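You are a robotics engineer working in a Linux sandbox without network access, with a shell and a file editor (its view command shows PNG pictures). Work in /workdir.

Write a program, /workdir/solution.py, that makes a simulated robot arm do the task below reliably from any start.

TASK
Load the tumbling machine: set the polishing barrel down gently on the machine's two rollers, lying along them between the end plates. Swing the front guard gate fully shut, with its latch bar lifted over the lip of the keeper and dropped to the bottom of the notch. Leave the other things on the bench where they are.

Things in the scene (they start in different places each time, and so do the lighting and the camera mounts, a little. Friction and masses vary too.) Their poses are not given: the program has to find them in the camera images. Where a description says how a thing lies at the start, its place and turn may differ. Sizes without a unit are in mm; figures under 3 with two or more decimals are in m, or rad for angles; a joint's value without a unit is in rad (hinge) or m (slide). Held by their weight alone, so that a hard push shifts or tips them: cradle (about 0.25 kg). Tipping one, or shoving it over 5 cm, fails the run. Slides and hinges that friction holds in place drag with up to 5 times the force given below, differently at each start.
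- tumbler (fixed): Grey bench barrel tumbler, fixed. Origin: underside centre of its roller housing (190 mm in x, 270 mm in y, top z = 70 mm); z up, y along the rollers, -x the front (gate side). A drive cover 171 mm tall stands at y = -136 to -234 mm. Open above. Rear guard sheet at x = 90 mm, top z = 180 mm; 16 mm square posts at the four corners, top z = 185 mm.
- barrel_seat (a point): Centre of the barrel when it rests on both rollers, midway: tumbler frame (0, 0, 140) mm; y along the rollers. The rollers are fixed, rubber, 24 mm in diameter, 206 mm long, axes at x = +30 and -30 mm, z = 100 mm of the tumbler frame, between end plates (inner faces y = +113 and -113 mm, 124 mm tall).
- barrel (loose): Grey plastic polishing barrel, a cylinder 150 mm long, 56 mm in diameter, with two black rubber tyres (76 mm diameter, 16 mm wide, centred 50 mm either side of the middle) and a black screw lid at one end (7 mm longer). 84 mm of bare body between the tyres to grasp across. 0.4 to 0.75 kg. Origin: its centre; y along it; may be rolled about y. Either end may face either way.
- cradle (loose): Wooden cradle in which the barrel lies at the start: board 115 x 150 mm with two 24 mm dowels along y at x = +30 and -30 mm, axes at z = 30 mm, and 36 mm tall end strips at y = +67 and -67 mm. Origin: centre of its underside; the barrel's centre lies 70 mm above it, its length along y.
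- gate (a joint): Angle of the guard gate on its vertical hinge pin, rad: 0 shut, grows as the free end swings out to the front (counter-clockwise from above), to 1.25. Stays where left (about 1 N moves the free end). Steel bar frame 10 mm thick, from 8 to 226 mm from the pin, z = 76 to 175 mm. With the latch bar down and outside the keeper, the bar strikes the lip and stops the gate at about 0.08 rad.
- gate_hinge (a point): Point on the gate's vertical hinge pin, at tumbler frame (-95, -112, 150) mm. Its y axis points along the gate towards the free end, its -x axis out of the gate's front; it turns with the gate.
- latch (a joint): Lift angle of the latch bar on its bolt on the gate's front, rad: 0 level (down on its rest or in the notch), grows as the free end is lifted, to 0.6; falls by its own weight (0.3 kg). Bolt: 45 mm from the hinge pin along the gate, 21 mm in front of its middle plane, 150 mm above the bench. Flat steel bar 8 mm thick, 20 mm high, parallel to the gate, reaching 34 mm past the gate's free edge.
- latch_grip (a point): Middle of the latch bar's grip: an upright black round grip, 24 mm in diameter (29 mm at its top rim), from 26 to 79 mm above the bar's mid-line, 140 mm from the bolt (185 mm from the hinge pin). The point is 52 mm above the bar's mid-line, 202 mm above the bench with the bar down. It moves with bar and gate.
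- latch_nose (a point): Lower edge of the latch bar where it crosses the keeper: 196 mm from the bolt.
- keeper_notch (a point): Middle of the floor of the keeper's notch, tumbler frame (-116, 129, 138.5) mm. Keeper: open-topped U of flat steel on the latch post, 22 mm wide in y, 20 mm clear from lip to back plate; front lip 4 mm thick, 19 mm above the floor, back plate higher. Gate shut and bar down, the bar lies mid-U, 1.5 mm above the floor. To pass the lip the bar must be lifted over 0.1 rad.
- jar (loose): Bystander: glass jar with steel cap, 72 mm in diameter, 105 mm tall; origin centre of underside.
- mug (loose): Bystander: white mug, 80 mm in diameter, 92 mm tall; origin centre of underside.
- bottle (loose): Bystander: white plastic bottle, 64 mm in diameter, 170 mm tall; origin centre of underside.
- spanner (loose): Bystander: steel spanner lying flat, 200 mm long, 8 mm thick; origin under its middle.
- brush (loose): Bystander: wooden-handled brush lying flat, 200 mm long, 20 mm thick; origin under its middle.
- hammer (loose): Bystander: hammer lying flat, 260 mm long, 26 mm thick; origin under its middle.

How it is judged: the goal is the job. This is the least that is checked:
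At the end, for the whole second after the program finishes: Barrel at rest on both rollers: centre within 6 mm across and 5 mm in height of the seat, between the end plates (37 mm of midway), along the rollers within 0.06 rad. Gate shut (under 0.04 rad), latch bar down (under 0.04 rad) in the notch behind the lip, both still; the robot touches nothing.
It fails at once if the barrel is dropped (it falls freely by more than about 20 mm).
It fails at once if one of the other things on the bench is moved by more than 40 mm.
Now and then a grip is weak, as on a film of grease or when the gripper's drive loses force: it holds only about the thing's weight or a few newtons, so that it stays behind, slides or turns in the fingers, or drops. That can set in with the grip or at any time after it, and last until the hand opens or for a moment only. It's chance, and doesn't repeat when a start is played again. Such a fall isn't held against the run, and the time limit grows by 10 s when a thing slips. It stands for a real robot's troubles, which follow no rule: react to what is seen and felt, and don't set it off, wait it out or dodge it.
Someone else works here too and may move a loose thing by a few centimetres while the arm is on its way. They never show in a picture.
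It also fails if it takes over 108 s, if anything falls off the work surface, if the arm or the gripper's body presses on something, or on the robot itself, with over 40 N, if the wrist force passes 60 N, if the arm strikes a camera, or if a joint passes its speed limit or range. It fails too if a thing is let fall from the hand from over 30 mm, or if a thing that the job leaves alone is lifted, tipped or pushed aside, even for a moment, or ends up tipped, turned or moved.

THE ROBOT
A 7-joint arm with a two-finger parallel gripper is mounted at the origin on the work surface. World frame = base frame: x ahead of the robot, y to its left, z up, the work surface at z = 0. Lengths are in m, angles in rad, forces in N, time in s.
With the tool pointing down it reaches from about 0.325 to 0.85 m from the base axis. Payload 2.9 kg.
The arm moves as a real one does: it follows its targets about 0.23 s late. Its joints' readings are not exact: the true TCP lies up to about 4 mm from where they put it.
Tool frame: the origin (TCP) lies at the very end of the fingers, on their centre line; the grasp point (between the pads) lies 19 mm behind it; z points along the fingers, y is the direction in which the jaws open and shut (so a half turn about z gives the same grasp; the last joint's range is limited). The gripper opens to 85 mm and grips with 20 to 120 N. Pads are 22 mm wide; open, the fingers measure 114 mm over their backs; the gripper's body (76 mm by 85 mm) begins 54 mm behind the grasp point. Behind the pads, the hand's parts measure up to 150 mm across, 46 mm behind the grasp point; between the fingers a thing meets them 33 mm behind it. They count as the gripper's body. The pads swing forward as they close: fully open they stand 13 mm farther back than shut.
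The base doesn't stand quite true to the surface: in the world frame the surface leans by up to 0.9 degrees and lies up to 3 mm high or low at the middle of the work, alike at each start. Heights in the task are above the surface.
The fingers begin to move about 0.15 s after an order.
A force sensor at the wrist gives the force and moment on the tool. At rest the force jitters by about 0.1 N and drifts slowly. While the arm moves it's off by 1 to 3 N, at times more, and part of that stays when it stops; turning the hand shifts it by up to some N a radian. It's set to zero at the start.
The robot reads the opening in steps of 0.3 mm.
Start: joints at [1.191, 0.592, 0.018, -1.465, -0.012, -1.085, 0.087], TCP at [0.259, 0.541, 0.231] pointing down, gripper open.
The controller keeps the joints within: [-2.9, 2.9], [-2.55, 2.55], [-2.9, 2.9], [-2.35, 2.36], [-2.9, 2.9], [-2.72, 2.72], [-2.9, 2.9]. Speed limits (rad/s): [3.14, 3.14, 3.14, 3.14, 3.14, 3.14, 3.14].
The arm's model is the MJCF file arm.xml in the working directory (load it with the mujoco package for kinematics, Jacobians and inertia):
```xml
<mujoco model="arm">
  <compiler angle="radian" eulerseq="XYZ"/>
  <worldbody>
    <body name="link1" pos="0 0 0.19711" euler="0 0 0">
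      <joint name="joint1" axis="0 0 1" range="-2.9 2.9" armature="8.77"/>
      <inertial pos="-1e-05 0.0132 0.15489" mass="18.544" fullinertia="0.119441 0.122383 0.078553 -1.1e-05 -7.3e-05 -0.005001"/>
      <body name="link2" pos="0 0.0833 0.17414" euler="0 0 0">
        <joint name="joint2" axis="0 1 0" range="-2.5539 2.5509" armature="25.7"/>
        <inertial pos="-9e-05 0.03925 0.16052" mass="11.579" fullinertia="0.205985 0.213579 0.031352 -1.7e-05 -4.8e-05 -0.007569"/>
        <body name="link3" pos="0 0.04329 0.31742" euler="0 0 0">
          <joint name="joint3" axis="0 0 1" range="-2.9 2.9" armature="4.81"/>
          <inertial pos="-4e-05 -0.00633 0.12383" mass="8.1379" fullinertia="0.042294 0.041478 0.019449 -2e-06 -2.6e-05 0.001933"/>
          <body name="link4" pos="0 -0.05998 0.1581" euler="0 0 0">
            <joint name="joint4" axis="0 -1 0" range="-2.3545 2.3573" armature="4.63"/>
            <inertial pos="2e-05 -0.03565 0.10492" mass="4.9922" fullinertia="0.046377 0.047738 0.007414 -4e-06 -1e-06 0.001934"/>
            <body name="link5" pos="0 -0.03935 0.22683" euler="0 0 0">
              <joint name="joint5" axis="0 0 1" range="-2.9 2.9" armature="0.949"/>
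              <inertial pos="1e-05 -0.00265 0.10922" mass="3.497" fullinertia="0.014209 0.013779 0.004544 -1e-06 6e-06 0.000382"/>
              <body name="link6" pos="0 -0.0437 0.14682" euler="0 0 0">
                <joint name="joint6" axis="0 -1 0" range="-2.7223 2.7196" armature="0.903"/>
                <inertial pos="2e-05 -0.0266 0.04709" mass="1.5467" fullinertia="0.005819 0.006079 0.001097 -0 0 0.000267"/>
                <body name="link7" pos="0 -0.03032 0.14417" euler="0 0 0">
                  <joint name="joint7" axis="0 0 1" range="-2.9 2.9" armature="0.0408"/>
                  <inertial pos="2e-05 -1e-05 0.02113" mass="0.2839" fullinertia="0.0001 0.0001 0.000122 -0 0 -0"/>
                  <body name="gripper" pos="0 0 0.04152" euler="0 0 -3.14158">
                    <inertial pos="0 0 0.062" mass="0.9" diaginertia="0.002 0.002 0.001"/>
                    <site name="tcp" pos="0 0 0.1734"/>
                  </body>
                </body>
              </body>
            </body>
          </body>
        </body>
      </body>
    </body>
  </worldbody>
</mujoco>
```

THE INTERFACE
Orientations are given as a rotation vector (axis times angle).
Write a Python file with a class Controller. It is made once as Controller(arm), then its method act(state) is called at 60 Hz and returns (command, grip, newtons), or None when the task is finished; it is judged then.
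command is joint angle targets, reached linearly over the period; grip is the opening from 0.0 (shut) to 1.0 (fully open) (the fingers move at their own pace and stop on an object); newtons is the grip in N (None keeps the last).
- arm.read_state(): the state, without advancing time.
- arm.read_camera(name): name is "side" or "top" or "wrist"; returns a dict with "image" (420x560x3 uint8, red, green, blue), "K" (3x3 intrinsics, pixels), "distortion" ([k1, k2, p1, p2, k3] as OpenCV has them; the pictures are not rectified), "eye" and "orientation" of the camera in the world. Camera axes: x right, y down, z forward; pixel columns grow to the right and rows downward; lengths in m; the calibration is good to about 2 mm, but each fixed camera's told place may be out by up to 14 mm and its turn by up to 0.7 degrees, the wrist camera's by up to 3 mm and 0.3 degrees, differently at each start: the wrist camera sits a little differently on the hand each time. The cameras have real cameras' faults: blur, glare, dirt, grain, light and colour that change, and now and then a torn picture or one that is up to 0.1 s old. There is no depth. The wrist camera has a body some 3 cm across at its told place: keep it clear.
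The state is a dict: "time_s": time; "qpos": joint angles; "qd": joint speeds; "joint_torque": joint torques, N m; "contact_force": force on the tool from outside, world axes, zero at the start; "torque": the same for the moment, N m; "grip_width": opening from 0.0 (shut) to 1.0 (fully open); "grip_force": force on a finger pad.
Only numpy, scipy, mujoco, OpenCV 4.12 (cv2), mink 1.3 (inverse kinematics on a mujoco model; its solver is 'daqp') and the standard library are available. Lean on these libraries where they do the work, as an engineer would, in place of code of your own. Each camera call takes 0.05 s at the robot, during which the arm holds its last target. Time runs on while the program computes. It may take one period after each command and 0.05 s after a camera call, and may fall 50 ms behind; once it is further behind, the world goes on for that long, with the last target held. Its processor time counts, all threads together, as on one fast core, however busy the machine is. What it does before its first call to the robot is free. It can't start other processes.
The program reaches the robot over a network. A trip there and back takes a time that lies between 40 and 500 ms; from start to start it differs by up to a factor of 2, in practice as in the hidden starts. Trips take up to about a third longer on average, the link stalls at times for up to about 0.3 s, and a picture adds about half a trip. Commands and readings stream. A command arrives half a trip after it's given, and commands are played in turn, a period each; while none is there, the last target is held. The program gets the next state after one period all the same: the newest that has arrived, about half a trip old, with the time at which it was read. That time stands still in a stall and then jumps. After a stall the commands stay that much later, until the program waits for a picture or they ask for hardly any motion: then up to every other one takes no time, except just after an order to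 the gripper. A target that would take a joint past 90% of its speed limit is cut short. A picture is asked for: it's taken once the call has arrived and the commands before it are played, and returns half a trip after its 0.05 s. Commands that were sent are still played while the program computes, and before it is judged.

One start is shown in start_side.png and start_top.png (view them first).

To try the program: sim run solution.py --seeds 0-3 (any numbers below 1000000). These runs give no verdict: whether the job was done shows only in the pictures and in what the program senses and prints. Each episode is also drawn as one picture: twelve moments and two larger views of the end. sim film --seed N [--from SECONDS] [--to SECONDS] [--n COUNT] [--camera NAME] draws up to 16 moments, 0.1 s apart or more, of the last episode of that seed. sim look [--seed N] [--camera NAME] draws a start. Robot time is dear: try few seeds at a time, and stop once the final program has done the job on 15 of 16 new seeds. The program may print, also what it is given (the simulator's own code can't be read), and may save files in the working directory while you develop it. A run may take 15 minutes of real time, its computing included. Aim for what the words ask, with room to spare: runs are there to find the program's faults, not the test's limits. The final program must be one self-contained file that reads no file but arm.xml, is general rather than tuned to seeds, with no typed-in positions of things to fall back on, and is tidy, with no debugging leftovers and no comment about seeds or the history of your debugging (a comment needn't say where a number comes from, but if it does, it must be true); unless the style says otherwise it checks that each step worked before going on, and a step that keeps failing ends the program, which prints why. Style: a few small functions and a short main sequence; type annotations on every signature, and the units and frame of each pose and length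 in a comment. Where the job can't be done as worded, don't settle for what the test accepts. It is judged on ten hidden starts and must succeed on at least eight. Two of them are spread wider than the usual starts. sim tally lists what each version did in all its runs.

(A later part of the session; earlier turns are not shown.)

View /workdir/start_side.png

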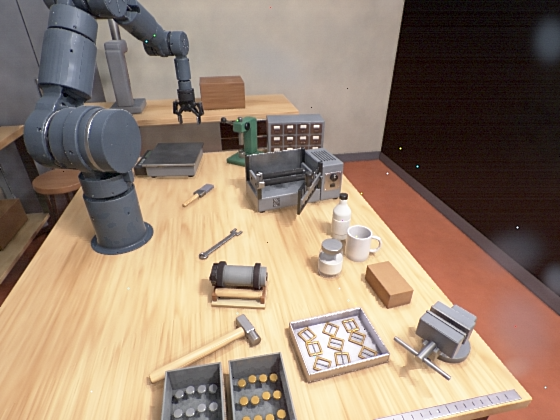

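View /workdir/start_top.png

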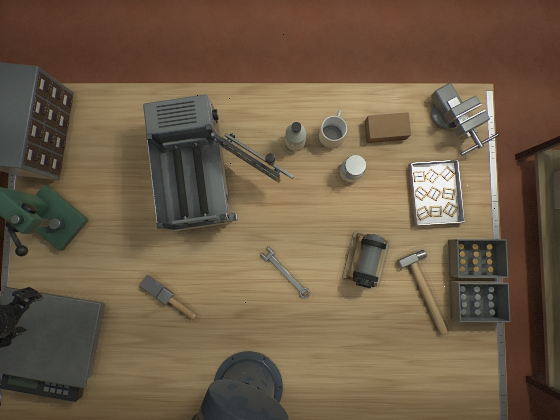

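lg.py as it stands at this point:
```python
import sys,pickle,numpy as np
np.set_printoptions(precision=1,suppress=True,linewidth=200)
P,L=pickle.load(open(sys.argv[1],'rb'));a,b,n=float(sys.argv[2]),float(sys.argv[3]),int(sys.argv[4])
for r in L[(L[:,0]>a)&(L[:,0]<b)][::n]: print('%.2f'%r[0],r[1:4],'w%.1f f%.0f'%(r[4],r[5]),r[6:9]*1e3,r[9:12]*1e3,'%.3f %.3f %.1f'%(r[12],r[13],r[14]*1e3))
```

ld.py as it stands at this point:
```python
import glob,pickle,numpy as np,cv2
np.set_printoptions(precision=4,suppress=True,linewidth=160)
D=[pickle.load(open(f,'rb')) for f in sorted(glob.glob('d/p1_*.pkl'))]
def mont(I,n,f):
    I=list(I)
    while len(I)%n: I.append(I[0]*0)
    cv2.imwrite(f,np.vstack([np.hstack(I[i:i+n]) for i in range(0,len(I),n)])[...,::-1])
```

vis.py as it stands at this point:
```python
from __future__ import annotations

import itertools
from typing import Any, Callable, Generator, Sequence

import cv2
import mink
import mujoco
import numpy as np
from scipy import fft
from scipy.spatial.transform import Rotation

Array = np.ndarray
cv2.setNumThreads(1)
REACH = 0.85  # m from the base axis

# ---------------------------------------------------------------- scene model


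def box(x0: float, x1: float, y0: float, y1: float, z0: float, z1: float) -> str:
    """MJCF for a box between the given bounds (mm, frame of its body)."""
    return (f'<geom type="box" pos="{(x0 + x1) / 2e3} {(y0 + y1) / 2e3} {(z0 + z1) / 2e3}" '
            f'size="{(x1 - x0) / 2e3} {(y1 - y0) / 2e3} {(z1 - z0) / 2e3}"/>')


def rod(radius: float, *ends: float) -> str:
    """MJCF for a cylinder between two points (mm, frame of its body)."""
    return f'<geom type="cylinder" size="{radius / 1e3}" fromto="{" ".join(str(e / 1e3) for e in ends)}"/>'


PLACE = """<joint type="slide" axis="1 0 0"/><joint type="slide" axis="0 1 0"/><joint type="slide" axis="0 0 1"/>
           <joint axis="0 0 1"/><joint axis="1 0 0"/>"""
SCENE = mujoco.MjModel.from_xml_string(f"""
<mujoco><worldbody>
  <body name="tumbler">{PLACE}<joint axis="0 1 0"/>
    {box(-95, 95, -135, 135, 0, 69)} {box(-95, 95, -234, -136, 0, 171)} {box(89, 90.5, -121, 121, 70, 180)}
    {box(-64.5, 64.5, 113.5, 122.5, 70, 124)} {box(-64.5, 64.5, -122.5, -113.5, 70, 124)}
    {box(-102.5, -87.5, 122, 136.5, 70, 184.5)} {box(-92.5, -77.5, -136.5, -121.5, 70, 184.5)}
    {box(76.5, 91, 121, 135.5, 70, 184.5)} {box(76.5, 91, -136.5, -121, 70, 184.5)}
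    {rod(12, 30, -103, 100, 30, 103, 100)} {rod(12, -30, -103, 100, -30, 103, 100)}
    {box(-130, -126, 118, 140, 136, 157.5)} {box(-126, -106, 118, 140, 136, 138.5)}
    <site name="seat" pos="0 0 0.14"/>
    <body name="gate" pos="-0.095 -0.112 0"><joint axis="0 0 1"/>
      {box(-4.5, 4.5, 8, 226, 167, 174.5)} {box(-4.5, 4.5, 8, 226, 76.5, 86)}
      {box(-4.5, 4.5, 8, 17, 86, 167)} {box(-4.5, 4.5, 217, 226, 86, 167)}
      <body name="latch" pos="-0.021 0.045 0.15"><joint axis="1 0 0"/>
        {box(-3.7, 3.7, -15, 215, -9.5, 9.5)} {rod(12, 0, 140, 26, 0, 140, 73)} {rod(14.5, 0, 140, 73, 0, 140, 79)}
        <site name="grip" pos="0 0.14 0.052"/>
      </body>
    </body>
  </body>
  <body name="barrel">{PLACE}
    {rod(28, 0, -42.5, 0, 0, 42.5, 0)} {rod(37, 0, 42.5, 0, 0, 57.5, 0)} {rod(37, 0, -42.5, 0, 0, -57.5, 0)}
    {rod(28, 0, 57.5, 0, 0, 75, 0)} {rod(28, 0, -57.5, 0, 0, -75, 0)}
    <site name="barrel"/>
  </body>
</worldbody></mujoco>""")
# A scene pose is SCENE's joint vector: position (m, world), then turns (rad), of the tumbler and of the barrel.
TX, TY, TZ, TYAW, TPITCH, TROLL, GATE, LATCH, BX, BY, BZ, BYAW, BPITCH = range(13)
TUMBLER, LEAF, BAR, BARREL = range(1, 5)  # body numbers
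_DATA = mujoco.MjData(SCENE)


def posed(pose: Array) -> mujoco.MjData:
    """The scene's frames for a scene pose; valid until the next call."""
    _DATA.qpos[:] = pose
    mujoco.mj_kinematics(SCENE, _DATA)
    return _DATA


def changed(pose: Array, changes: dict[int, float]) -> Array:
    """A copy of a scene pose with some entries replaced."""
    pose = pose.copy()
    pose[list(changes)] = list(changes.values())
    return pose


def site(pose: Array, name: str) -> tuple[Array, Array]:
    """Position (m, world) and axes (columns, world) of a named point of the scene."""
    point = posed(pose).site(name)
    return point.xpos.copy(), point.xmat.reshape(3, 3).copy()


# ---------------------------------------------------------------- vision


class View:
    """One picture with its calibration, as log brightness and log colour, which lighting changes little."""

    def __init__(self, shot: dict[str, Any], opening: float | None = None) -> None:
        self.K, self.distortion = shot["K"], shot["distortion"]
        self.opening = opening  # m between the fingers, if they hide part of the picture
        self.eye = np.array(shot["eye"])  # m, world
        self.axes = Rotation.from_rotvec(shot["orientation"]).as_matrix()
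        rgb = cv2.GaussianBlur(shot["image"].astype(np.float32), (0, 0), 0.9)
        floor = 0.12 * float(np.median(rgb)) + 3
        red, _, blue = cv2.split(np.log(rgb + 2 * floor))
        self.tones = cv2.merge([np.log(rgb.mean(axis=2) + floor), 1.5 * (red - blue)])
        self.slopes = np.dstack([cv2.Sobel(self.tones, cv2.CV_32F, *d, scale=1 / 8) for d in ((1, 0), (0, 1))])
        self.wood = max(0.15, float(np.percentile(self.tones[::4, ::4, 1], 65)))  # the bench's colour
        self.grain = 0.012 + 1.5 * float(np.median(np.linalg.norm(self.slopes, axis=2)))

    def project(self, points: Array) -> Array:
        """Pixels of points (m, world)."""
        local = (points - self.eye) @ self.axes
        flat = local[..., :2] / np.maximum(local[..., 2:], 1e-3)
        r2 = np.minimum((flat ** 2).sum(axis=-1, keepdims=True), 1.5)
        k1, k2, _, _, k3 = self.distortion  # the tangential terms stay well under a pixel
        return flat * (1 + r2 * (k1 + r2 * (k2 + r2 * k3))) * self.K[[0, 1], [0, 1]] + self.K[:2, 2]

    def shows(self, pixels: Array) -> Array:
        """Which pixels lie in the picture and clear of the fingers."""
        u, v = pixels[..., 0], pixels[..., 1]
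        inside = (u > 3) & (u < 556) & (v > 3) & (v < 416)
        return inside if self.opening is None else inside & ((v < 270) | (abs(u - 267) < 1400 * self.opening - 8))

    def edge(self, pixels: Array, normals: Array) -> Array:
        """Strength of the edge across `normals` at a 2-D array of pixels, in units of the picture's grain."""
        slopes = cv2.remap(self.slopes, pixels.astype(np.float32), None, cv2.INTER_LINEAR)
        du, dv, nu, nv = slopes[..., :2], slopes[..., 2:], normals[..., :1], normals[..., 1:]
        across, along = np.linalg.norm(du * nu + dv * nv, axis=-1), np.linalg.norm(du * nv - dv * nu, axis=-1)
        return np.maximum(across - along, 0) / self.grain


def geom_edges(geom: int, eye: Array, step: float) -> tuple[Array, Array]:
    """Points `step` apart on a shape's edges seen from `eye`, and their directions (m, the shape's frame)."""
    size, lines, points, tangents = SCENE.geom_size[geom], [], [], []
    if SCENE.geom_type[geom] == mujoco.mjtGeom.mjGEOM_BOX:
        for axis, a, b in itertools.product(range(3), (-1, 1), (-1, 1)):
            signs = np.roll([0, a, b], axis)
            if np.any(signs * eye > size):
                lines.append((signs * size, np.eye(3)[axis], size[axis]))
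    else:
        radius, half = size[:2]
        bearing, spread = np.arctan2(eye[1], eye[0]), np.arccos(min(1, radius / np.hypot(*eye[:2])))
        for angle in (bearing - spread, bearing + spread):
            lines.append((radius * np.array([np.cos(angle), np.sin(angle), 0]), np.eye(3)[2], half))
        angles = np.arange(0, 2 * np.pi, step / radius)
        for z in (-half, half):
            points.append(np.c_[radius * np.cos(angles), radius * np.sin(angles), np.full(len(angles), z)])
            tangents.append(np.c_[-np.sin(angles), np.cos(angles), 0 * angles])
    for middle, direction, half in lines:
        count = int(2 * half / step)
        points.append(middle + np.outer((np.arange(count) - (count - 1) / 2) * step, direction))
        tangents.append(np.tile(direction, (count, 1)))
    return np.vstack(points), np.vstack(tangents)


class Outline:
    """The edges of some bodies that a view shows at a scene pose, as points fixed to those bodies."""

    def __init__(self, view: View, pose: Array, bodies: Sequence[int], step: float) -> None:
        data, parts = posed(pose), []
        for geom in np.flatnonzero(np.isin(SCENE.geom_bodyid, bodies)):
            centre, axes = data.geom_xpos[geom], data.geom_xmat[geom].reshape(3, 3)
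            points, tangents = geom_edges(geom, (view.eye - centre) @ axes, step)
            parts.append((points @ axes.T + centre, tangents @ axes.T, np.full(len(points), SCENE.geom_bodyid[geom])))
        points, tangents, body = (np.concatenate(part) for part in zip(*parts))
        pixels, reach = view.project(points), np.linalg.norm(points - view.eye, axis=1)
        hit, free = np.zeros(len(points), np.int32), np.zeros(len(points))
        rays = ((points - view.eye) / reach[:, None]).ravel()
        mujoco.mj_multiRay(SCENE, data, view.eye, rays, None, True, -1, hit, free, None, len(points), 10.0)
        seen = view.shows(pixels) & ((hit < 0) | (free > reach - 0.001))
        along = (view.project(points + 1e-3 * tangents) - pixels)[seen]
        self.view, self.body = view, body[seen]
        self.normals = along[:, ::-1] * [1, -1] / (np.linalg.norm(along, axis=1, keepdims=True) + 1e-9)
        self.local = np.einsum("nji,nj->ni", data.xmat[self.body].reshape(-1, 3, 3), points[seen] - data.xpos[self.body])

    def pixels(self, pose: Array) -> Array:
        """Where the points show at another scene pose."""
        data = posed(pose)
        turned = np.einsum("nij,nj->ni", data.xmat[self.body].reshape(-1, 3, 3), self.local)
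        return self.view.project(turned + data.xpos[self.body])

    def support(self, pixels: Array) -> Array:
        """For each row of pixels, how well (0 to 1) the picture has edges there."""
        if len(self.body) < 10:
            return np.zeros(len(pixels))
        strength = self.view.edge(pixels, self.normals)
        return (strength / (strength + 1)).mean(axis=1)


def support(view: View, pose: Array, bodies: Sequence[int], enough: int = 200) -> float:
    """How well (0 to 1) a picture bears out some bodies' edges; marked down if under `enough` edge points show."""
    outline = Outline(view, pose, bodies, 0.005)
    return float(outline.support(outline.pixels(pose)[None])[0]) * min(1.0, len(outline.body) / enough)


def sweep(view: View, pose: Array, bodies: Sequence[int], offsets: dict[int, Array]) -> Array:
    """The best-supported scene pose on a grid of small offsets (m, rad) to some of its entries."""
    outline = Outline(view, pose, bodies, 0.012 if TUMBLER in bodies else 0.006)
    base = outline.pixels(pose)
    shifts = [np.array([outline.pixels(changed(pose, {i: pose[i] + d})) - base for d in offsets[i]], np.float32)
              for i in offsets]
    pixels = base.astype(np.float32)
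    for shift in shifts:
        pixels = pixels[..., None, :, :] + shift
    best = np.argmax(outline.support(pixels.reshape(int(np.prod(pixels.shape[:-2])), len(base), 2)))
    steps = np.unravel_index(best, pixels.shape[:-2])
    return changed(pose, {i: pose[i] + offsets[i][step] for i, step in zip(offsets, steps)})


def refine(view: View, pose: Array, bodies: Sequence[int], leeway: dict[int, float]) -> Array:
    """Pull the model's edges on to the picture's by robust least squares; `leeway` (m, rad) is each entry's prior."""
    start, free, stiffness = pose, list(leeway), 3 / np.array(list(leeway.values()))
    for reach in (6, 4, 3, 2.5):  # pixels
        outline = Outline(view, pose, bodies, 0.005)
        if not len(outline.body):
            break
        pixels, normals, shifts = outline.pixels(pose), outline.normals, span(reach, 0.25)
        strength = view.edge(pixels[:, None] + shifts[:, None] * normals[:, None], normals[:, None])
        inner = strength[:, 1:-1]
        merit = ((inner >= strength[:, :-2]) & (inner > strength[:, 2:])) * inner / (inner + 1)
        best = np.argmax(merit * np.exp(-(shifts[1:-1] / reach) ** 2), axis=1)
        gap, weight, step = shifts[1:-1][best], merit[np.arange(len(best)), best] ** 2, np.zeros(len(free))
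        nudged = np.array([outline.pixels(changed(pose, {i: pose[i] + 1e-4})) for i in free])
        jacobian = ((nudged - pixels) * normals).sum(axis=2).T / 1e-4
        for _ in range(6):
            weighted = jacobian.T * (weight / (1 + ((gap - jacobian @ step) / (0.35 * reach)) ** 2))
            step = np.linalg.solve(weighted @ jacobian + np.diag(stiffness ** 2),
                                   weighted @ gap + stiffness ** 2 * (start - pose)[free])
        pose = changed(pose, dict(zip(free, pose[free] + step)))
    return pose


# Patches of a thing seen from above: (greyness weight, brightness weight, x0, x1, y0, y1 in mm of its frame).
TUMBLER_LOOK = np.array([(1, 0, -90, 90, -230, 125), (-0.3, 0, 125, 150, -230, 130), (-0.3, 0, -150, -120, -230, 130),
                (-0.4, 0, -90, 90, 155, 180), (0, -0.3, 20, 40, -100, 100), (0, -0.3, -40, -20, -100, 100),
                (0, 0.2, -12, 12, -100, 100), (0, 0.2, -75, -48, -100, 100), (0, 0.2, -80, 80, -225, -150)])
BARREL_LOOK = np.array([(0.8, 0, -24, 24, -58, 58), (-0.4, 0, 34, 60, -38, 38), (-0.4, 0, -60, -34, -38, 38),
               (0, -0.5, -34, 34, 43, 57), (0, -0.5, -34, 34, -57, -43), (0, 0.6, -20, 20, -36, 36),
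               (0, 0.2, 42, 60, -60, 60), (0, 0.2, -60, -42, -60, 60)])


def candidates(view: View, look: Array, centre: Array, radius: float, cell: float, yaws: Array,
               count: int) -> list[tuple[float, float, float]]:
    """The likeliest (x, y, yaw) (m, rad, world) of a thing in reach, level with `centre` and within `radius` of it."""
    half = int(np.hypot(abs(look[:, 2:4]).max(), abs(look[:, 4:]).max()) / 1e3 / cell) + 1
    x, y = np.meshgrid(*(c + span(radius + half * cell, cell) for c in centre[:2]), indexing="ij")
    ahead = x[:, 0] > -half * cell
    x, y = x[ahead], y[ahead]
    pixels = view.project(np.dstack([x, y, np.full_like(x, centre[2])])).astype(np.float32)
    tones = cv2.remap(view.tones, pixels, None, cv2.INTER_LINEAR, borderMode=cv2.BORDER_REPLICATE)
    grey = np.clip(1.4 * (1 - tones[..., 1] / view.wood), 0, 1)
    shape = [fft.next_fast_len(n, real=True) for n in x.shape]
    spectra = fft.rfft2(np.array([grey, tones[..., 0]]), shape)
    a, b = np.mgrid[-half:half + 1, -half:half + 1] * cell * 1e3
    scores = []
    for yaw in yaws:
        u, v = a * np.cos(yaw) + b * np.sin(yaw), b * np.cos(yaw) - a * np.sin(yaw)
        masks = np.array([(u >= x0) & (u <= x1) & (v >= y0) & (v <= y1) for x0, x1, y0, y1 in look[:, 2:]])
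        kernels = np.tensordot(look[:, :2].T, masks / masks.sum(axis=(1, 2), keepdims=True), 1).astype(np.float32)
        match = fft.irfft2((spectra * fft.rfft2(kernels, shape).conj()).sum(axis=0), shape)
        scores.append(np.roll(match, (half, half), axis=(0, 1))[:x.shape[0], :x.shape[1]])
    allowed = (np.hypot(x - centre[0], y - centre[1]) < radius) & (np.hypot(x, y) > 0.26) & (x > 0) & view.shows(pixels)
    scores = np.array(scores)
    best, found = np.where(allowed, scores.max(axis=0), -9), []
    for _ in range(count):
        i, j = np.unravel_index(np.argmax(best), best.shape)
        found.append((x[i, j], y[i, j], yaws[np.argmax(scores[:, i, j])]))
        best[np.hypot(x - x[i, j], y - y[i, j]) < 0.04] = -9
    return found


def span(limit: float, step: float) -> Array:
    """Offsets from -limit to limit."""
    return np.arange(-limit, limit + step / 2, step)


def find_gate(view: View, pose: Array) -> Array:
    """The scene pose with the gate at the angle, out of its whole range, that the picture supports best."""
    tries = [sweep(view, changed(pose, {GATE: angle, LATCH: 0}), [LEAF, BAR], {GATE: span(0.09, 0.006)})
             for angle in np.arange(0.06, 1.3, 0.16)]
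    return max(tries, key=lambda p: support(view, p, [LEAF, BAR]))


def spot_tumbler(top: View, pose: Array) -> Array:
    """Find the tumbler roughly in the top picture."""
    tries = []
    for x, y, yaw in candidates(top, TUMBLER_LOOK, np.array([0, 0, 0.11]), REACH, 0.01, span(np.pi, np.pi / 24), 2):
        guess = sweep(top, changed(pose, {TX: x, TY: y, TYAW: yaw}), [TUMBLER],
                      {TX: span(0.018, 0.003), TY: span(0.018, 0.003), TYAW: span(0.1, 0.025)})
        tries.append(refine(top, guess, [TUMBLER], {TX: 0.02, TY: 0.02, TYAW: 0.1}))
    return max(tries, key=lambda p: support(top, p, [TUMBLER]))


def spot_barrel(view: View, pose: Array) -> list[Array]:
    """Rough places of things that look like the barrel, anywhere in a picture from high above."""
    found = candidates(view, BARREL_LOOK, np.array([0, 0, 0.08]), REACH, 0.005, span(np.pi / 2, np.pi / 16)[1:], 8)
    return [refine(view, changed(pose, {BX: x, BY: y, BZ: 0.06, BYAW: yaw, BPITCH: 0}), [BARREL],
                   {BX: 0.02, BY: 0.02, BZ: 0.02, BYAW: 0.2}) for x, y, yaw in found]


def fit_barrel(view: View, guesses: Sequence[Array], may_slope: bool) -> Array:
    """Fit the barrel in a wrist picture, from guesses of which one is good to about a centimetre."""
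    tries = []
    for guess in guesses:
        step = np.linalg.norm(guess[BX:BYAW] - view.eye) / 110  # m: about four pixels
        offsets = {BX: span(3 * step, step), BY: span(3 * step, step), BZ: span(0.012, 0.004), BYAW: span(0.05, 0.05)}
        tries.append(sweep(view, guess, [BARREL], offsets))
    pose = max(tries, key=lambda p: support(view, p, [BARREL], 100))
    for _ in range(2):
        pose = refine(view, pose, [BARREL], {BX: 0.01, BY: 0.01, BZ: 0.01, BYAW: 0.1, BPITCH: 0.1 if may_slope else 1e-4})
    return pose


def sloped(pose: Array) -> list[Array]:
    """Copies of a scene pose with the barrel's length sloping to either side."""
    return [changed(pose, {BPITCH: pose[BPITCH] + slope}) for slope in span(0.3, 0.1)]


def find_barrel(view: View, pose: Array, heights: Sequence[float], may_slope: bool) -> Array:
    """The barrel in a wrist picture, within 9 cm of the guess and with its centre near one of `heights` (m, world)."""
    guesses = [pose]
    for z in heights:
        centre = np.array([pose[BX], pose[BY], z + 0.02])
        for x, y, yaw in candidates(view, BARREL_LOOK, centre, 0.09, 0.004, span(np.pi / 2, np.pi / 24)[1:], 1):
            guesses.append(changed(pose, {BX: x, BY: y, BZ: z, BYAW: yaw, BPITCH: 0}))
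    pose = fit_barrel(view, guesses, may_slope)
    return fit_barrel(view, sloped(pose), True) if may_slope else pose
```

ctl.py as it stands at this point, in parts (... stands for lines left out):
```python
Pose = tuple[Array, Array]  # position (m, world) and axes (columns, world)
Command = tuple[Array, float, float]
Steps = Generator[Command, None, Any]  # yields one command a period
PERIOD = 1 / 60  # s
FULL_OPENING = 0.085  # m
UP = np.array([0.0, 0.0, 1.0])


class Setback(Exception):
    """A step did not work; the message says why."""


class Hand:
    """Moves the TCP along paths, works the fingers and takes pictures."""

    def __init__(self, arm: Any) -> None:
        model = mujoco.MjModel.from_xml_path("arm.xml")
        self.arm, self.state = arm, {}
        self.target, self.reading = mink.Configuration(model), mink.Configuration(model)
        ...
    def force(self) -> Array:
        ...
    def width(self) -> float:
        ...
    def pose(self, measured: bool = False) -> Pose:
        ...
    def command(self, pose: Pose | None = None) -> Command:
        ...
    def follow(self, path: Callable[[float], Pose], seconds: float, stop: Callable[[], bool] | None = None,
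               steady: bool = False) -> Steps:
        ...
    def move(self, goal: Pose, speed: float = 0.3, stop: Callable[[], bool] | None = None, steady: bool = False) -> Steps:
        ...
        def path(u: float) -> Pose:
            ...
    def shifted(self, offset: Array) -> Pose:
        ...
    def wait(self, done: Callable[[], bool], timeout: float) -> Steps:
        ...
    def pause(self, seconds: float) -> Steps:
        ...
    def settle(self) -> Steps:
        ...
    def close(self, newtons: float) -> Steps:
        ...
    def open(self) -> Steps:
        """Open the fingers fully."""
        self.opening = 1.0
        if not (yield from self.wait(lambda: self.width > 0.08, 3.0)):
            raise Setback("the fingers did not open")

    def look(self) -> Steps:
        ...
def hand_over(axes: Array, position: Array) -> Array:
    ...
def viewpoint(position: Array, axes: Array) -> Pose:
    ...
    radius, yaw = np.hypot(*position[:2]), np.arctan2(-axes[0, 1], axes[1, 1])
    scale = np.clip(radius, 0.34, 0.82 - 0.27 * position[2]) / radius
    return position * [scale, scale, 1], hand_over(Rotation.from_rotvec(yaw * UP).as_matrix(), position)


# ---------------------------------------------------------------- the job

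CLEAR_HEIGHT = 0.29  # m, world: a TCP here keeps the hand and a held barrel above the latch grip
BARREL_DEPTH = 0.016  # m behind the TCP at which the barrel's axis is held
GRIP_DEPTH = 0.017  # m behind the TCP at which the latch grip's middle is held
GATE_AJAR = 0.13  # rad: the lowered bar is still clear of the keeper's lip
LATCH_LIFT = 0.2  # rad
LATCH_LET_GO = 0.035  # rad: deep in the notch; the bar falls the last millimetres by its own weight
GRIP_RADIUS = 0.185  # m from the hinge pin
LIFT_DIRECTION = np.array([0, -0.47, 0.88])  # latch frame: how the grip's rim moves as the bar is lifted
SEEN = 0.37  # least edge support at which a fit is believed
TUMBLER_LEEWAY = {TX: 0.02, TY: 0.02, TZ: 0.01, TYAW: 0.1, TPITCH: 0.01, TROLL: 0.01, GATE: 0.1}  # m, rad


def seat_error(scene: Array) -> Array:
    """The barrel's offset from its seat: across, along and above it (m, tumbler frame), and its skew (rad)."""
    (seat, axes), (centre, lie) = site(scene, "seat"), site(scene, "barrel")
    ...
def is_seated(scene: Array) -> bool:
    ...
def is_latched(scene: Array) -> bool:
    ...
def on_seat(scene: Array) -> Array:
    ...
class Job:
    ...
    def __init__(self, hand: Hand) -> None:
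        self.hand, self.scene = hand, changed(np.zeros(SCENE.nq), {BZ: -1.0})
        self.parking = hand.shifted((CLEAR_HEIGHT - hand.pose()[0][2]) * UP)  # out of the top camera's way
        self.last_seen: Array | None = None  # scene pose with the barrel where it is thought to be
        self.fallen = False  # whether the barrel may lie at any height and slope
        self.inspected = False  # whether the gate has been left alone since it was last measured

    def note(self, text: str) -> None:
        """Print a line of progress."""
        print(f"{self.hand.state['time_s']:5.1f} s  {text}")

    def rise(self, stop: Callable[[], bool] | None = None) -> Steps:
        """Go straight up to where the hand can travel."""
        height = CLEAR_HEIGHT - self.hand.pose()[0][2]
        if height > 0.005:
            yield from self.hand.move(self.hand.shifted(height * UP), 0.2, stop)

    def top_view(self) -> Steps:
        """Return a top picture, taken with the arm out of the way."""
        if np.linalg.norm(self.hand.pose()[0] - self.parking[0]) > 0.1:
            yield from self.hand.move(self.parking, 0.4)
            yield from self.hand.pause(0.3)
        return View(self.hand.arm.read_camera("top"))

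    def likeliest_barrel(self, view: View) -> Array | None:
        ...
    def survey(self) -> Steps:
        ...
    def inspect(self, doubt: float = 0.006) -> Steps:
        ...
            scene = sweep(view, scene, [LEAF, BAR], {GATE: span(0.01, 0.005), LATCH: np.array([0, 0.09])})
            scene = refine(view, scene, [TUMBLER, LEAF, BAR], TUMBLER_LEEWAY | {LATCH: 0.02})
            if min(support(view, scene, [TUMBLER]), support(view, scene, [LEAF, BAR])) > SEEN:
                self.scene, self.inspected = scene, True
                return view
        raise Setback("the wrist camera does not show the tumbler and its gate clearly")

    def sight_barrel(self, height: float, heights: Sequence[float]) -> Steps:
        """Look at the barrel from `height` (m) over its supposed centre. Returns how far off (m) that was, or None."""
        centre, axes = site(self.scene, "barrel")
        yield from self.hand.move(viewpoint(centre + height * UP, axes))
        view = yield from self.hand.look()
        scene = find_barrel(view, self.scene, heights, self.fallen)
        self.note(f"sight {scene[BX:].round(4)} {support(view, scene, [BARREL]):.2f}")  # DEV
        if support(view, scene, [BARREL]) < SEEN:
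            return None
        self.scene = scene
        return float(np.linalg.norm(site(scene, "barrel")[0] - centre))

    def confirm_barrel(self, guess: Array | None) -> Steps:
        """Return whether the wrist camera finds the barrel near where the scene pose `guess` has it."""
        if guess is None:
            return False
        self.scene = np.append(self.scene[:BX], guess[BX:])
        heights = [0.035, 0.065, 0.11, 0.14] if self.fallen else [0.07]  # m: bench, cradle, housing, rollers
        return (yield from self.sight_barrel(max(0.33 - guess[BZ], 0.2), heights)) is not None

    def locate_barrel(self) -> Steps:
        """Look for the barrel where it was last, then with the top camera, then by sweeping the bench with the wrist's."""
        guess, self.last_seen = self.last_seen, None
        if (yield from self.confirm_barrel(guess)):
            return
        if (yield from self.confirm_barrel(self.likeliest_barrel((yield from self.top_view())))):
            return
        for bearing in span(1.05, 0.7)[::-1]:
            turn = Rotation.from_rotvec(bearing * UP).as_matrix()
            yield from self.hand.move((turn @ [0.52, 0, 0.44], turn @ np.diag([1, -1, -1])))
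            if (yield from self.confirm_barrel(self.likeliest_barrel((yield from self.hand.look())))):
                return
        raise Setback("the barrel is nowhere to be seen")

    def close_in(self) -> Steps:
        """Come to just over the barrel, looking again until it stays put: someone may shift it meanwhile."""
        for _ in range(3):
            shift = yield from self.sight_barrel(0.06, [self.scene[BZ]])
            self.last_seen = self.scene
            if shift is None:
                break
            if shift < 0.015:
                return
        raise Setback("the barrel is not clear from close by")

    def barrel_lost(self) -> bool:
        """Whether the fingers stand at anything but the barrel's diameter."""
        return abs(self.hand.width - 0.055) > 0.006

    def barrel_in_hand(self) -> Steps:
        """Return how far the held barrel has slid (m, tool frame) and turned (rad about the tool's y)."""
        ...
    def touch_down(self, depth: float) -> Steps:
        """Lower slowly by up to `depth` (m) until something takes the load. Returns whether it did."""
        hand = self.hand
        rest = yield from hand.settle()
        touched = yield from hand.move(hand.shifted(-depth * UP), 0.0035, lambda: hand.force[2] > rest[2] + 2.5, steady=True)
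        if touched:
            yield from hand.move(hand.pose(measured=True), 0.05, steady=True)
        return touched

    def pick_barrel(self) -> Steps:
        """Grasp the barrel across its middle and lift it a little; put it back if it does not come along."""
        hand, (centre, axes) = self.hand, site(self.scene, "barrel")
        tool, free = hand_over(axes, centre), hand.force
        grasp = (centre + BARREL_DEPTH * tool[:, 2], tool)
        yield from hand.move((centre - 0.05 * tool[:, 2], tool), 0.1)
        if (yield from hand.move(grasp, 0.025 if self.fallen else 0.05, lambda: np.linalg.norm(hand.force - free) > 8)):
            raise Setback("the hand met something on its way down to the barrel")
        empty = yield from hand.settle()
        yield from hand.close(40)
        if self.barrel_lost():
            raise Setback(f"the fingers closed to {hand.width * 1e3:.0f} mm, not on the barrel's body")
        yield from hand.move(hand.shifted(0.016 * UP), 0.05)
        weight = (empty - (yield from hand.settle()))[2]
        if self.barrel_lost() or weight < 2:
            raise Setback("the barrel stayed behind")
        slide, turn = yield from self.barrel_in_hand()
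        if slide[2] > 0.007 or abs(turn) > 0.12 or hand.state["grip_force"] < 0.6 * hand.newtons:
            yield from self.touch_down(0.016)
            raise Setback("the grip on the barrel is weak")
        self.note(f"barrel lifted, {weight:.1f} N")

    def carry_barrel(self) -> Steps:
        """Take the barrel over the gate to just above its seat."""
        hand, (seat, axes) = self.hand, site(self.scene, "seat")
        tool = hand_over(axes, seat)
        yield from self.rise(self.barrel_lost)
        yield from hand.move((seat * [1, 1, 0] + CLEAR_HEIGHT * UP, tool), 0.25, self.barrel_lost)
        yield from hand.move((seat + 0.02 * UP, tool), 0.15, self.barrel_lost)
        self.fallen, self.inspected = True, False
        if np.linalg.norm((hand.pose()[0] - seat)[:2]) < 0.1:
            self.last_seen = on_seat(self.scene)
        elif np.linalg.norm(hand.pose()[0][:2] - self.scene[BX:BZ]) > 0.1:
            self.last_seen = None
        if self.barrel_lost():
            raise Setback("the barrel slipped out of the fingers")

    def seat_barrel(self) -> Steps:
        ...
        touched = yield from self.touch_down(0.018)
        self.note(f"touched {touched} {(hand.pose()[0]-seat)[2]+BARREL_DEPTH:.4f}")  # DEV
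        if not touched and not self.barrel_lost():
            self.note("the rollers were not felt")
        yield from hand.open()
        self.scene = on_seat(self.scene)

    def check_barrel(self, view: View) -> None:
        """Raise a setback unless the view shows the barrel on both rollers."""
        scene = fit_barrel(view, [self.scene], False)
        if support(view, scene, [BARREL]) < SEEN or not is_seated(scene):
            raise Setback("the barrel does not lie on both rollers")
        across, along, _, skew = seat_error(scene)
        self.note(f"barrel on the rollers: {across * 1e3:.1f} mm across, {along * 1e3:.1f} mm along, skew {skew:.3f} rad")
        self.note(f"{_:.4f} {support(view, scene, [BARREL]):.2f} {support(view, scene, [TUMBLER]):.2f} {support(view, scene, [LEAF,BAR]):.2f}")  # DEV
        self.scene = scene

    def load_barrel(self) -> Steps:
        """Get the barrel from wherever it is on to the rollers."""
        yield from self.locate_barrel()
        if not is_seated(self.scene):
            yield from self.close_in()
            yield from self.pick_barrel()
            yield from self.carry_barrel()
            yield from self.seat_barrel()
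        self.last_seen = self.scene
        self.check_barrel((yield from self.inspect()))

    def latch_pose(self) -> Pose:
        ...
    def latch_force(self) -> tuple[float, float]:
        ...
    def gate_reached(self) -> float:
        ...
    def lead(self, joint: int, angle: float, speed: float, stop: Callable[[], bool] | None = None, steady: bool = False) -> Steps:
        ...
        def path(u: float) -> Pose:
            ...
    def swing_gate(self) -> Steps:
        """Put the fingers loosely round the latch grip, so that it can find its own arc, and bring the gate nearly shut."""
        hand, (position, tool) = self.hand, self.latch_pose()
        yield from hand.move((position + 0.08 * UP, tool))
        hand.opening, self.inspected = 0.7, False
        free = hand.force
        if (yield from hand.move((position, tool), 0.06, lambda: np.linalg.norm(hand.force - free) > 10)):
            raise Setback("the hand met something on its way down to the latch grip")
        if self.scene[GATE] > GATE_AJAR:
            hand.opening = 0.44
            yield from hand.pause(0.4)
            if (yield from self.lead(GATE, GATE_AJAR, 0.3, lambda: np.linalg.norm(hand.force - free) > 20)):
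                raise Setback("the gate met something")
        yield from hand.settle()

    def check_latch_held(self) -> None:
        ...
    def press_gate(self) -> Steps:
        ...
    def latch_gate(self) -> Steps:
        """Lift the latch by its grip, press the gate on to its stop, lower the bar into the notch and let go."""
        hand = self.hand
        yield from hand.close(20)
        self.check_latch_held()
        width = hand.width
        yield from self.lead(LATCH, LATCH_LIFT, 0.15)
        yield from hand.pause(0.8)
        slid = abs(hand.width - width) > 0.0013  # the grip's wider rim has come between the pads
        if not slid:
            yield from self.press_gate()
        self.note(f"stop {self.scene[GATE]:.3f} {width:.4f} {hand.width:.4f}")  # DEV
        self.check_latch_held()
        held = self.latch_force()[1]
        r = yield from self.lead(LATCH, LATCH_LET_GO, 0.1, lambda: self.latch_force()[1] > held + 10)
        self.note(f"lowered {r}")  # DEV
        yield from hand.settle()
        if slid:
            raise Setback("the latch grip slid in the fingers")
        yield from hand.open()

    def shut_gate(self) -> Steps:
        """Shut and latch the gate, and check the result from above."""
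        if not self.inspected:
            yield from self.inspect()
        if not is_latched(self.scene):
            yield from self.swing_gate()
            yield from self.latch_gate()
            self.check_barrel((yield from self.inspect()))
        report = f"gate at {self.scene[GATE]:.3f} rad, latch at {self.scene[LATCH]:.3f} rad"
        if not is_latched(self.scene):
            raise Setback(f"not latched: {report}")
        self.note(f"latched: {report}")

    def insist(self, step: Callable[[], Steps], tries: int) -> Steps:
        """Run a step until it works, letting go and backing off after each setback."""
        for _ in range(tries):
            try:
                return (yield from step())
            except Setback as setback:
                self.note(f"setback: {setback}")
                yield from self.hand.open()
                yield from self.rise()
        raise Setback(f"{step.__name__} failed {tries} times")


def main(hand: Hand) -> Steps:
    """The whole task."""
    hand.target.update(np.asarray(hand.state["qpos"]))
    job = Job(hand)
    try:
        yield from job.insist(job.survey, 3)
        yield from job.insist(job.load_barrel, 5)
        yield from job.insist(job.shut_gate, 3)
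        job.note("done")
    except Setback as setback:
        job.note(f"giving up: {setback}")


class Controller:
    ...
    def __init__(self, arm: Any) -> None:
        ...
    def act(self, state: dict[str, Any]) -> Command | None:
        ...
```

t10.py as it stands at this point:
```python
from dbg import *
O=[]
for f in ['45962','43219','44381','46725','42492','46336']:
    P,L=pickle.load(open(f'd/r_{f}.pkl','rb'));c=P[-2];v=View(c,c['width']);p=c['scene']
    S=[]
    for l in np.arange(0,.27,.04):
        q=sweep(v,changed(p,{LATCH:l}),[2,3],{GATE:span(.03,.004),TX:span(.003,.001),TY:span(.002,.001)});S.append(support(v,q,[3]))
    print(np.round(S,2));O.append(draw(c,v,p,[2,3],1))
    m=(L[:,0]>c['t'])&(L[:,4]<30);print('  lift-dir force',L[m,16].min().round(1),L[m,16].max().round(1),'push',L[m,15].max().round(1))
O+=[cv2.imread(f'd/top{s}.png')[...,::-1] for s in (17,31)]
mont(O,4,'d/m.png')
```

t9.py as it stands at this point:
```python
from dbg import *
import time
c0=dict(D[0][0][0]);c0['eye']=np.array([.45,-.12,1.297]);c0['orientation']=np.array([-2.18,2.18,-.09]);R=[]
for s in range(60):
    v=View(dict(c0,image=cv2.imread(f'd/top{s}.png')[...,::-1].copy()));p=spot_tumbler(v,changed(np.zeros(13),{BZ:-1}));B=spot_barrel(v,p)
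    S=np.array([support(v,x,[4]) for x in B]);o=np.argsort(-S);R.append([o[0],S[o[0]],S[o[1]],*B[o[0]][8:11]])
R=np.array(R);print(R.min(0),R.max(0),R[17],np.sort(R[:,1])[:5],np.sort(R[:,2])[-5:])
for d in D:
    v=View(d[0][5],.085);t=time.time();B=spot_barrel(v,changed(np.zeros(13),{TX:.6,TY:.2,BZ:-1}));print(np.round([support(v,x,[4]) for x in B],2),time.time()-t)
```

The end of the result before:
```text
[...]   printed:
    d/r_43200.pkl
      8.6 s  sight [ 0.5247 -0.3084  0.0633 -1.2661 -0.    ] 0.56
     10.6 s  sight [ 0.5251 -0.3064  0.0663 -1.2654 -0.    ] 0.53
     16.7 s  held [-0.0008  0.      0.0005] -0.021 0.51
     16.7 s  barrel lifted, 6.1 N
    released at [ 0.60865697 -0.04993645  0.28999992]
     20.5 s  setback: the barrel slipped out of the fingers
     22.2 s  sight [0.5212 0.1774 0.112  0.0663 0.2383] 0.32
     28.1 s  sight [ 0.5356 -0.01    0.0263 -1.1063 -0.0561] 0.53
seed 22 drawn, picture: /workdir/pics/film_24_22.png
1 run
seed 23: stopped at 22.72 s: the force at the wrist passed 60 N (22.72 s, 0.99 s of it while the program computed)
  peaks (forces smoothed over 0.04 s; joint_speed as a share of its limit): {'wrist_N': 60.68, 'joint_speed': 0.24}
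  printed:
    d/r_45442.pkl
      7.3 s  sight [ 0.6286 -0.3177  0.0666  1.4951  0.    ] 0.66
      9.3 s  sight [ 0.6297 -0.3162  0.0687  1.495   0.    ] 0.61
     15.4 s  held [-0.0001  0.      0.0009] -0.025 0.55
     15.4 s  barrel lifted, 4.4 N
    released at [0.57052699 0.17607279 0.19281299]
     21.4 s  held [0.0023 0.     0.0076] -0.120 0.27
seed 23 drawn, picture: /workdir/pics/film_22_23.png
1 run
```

```bash
cd /workdir; python lg.py d/r_45442.pkl 18.5 23 8; python -c "
import cv2,numpy as np
cv2.imwrite('d/m.png',np.vstack([cv2.imread(f'pics/film_{k}.png')[675:] for k in ('25_20','24_22','22_23')]))"
```

View /workdir/d/m.png

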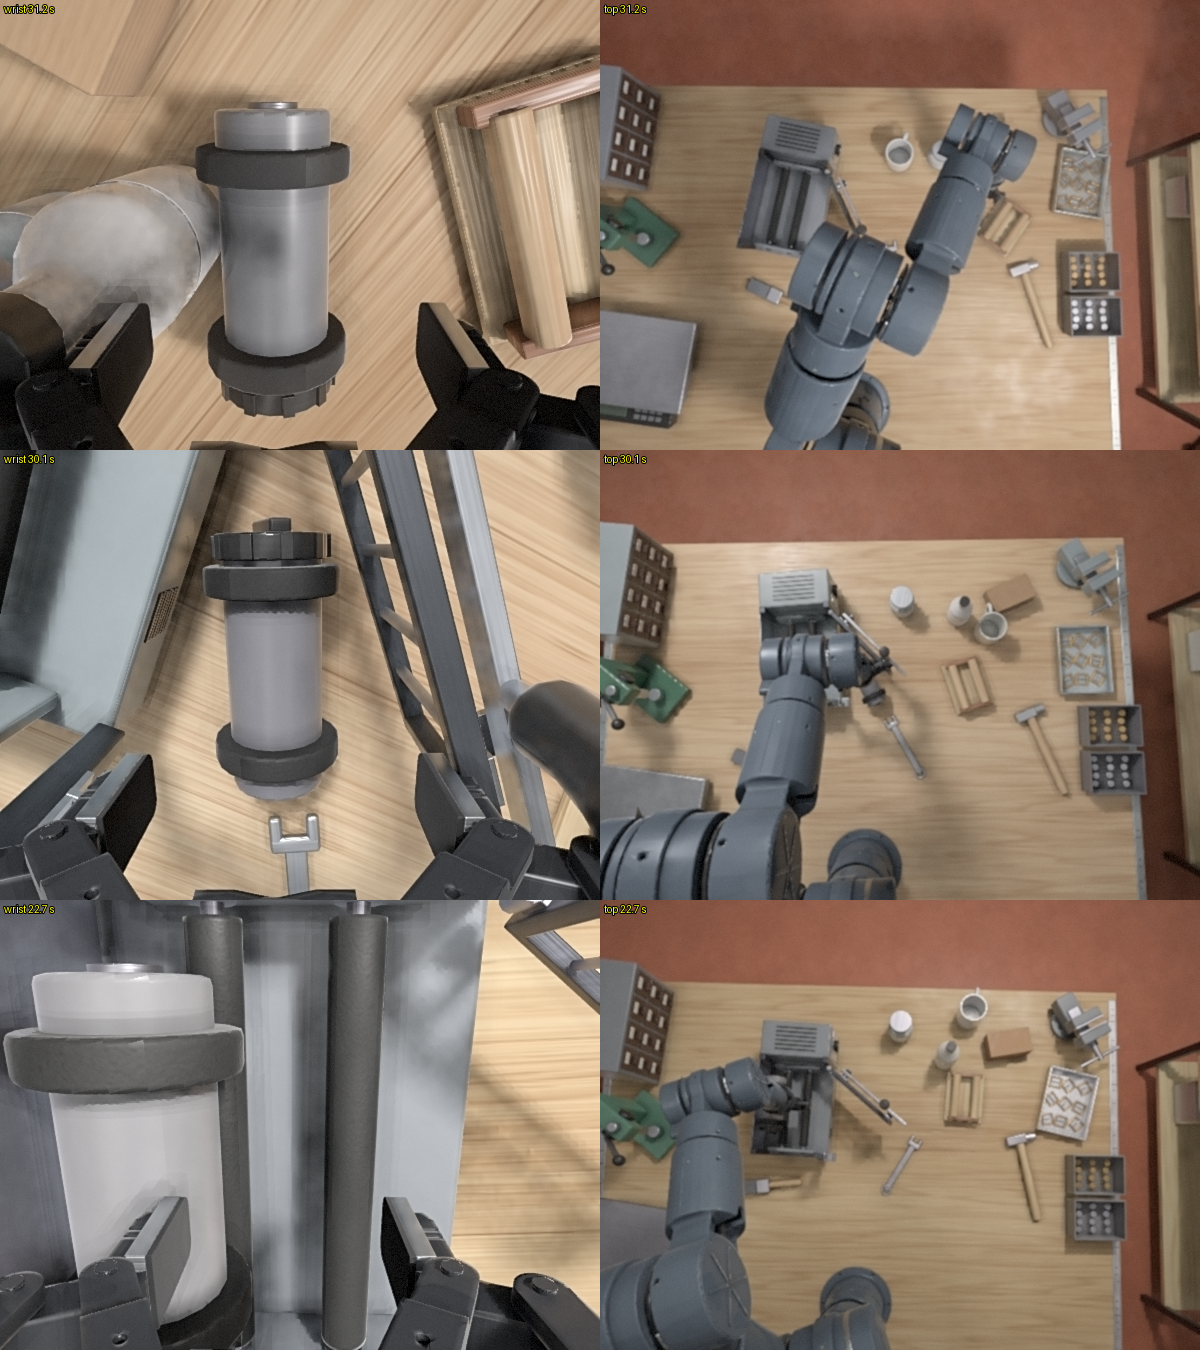

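```bash
cd /workdir; python - <<'E'
s=open('vis.py').read()
s=s.replace('''</worldbody></mujoco>""")''','''  <body name="passage" mocap="true" pos="0 0 -9">  <!-- tool frame: swept by fingers, links, body, camera, barrel -->
    {box(-11, 11, 28, 57, -300, -5)} {box(-11, 11, -57, -28, -300, -5)} {box(-19, 19, -75, 75, -300, -50)}
    {box(-38, 38, -43, 43, -300, -73)} {box(0, 92, -15, 25, -300, -122)} {box(-80, 80, -36, 36, -300, -25)}
  </body>
</worldbody></mujoco>""")''')
s=s.replace("BAR, BARREL = range(1, 5)","BAR, BARREL, PASSAGE = range(1, 6)")
s=s.replace('''# ---------------------------------------------------------------- vision
''','''def clearance(pose: Array, position: Array, tool: Array) -> float:
    """Least gap (m) between the machine and the hand on its way along its z to a tool pose (m, world)."""
    data = mujoco.MjData(SCENE)
    data.qpos[:], data.mocap_pos[0] = pose, position
    data.mocap_quat[0] = Rotation.from_matrix(tool).as_quat(scalar_first=True)
    mujoco.mj_kinematics(SCENE, data)
    machine = np.flatnonzero(np.isin(SCENE.geom_bodyid, [TUMBLER, LEAF, BAR]))
    pairs = itertools.product(machine, np.flatnonzero(SCENE.geom_bodyid == PASSAGE))
    return min(mujoco.mj_geomDistance(SCENE, data, a, b, 0.05, None) for a, b in pairs)


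# ---------------------------------------------------------------- vision
''')
open('vis.py','w').write(s)

s=open('ctl.py').read()
s=s.replace("CLEAR_HEIGHT = 0.29","CLEAR_HEIGHT = 0.28")
a=s.index('    def rise');b=s.index('    def top_view')
s=s[:a]+'''    def rise(self, stop: Callable[[], bool] | None = None) -> Steps:
        """Back out along the fingers to the height at which the hand can travel."""
        position, tool = self.hand.pose()
        height = CLEAR_HEIGHT - position[2]
        if height > 0.005:
            yield from self.hand.move(self.hand.shifted(height * tool[:, 2] / tool[2, 2]), 0.2, stop)

'''+s[b:]
a=s.index('    def sight_barrel');b=s.index('    def locate_barrel')
s=s[:a]+'''    def sight_barrel(self, heights: Sequence[float]) -> Steps:
        """Look for the barrel near its supposed place and one of `heights` (m, world). Returns whether it shows."""
        view = yield from self.hand.look()
        scene = find_barrel(view, self.scene, heights, self.fallen)
        self.note(f"sight {scene[BX:].round(4)} {support(view, scene, [BARREL]):.2f}")  # DEV
        if support(view, scene, [BARREL]) < SEEN:
            return False
        self.scene = self.last_seen = scene
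        return True

    def confirm_barrel(self, guess: Array | None) -> Steps:
        """Return whether the wrist camera finds the barrel near where the scene pose `guess` has it."""
        if guess is None:
            return False
        self.scene = np.append(self.scene[:BX], guess[BX:])
        yield from self.hand.move(viewpoint(np.append(guess[BX:BZ], 0.33), site(guess, "barrel")[1]))
        return (yield from self.sight_barrel(RESTING_HEIGHTS if self.fallen else [0.07]))

'''+s[b:]
s=s.replace("SEEN = 0.37","RESTING_HEIGHTS = (0.035, 0.065, 0.11, 0.14)  # m: the barrel's centre on the bench, cradle, housing or rollers\nSEEN = 0.37")
a=s.index('    def close_in');b=s.index('    def barrel_lost')
s=s[:a]+'''    def barrel_grasp(self, back: float = 0.0) -> Pose:
        """The tool pose `back` (m) short of grasping the barrel, leaning about its length if the machine is in the way."""
        centre, axes = site(self.scene, "barrel")
        for lean in (0, 0.15, -0.15, 0.3, -0.3, 0.45, -0.45):
            tool = hand_over(axes, centre) @ Rotation.from_rotvec([lean, 0, 0]).as_matrix()
            if clearance(self.scene, centre + BARREL_DEPTH * tool[:, 2], tool) > 0.003:
                return centre + (BARREL_DEPTH - back) * tool[:, 2], tool
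        raise Hopeless("the barrel lies too close to the machine for the hand to reach it")

    def approach(self, goal: Pose, speed: float) -> Steps:
        """Move to `goal` at a mean `speed` (m/s), raising a setback if the hand meets anything."""
        hand, free = self.hand, self.hand.force
        if (yield from hand.move(goal, speed, lambda: np.linalg.norm(hand.force - free) > 10)):
            yield from hand.move(hand.pose(measured=True), 0.3, steady=True)
            raise Setback("the hand met something on its way")

    def close_in(self) -> Steps:
        """Come to just over the barrel, looking again until it stays put: someone may shift it meanwhile."""
        if self.fallen:
            yield from self.inspect()  # the fall may have swung the gate
            position, tool = self.barrel_grasp()
            yield from self.hand.move((position + (0.33 - position[2]) * tool[:, 2] / tool[2, 2], tool))
        for _ in range(3):
            before = self.scene[BX:BYAW]
            yield from self.approach(self.barrel_grasp(0.076), 0.05 if self.fallen else 0.25)
            if not (yield from self.sight_barrel([self.scene[BZ]])):
                break
            if np.linalg.norm(self.scene[BX:BYAW] - before) < 0.015:
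                return
            self.note("the barrel has been moved")
        raise Setback("the barrel is not clear from close by")

'''+s[b:]
s=s.replace('''class Hand:''','''class Hopeless(Exception):
    """The task cannot go on; the message says why."""


class Hand:''')
s=s.replace('raise Setback(f"{step.__name__} failed {tries} times")','raise Hopeless(f"{step.__name__} failed {tries} times")').replace('raise Setback("the fingers did not open")','raise Hopeless("the fingers did not open")')
s=s.replace('''    except Setback as setback:
        job.note(f"giving up: {setback}")''','''    except Hopeless as reason:
        job.note(f"giving up: {reason}")''')
s=s.replace('raise Setback("the barrel is nowhere to be seen")','raise Setback("the barrel is nowhere to be seen")')
a=s.index('        hand, (centre, axes) = self.hand, site(self.scene, "barrel")\n        tool, free');b=s.index('        empty = yield')
s=s[:a]+'''        hand = self.hand
        yield from hand.move(self.barrel_grasp(0.066), 0.1)
        yield from self.approach(self.barrel_grasp(), 0.025 if self.fallen else 0.05)
'''+s[b:]
a=s.index('    def carry_barrel');b=s.index('    def check_barrel')
s=s[:a]+'''    def check_barrel_held(self) -> None:
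        """Raise a setback if the barrel has left the fingers, and note where to look for it first."""
        if not self.barrel_lost():
            return
        self.fallen, place = True, self.hand.pose(measured=True)[0][:2]
        near = [s for s in (self.scene, on_seat(self.scene)) if np.linalg.norm(s[BX:BZ] - place) < 0.08]
        self.last_seen = near[0] if near else None
        raise Setback("the barrel slipped out of the fingers")

    def carry_barrel(self) -> Steps:
        """Take the barrel over the gate to just above its seat."""
        hand, (seat, axes) = self.hand, site(self.scene, "seat")
        tool = hand_over(axes, seat)
        yield from self.rise(self.barrel_lost)
        yield from hand.move((seat * [1, 1, 0] + CLEAR_HEIGHT * UP, tool), 0.25, self.barrel_lost)
        yield from hand.move((seat + 0.02 * UP, tool), 0.12, self.barrel_lost)
        self.check_barrel_held()

    def seat_barrel(self) -> Steps:
        """Level the barrel, lower it until the rollers bear it, and let go."""
        hand, seat = self.hand, site(self.scene, "seat")[0]
        slide, turn = yield from self.barrel_in_hand()
        tool = hand.pose()[1] @ Rotation.from_rotvec([0, -turn, 0]).as_matrix()
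        yield from hand.move((seat + tool @ ([0, 0, BARREL_DEPTH] - slide) + 0.011 * UP, tool), 0.04, self.barrel_lost)
        self.check_barrel_held()
        touched = yield from self.touch_down(0.02)
        self.note(f"touched {touched} {(hand.pose()[0]-seat)[2]+BARREL_DEPTH:.4f}")  # DEV
        yield from hand.open()
        self.scene = self.last_seen = on_seat(self.scene)
        self.fallen = True
        if not touched:
            raise Setback("the rollers were not felt under the barrel")

'''+s[b:]
s=s.replace("        self.last_seen = self.scene\n        self.check_barrel","        self.check_barrel")
s=s.replace('''        free = hand.force
        if (yield from hand.move((position, tool), 0.06, lambda: np.linalg.norm(hand.force - free) > 10)):
            raise Setback("the hand met something on its way down to the latch grip")
        if self.scene[GATE] > GATE_AJAR:
            hand.opening = 0.44
            yield from hand.pause(0.4)
''','''        yield from self.approach((position, tool), 0.06)
        if self.scene[GATE] > GATE_AJAR:
            hand.opening = 0.44
            free = yield from hand.pause(0.4)
''')
s=s.replace("self.fallen = False  # whether the barrel may lie at any height and slope","self.fallen = False  # whether the barrel has left the cradle, and so may lie at any height and slope")
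s=s.replace("fallen","astray")
open('ctl.py','w').write(s)
E
cat > t12.py <<'E'
exec(open('vis.py').read()+open('ctl.py').read())
import pickle,time
np.set_printoptions(precision=3,suppress=True)
def tab(sc):
    c,ax=site(sc,'barrel');r=[]
    for lean in (0,.15,-.15,.3,-.3,.45,-.45):
        t=hand_over(ax,c)@Rotation.from_rotvec([lean,0,0]).as_matrix();r.append(clearance(sc,c+.016*t[:,2],t))
    return np.array(r)
for f in ['44651','45962','43219','42492']:
    sc=pickle.load(open(f'd/r_{f}.pkl','rb'))[0][3]['scene'];t=time.time();print(tab(sc),tab(on_seat(sc)),time.time()-t)
sc=pickle.load(open('d/r_43200.pkl','rb'))[0][3]['scene'];sc[8:]=[0.5356,-0.01,0.0263,-1.1063,0];print(tab(sc))
# worst case over the top-picture starts
import cv2
from ld import D
c0=dict(D[0][0][0]);c0['eye']=np.array([.45,-.12,1.297]);c0['orientation']=np.array([-2.18,2.18,-.09]);R=[]
for s in range(60):
    v=View(dict(c0,image=cv2.imread(f'd/top{s}.png')[...,::-1].copy()));p=find_gate(v,spot_tumbler(v,changed(np.zeros(13),{BZ:-1})));b=max(spot_barrel(v,p),key=lambda x:support(v,x,[4]));b[BZ]=.07;R.append(tab(b)[0])
print(np.sort(R)[:10],np.argsort(R)[:10])
E
OPENBLAS_NUM_THREADS=1 python t12.py
```

```text
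[0.05 0.05 0.05 0.05 0.05 0.05 0.05] [ 0.014  0.012  0.     0.    -0.002  0.    -0.013] 0.01434636116027832
[0.05  0.05  0.05  0.05  0.05  0.05  0.038] [ 0.014  0.012  0.007  0.006 -0.002  0.    -0.013] 0.01646113395690918
[0.05 0.05 0.05 0.05 0.05 0.05 0.05] [ 0.     0.012  0.007  0.006 -0.002  0.    -0.013] 0.014516353607177734
[0.05 0.05 0.05 0.05 0.05 0.05 0.05] [ 0.014  0.     0.     0.    -0.002  0.    -0.013] 0.013175725936889648
[-0.023 -0.043 -0.011 -0.045 -0.022 -0.061 -0.042]
[0.0091 0.0104 0.0412 0.05   0.05   0.05   0.05   0.05   0.05   0.05  ] [27 46 26  0  4  5  2  1  8  9]
```

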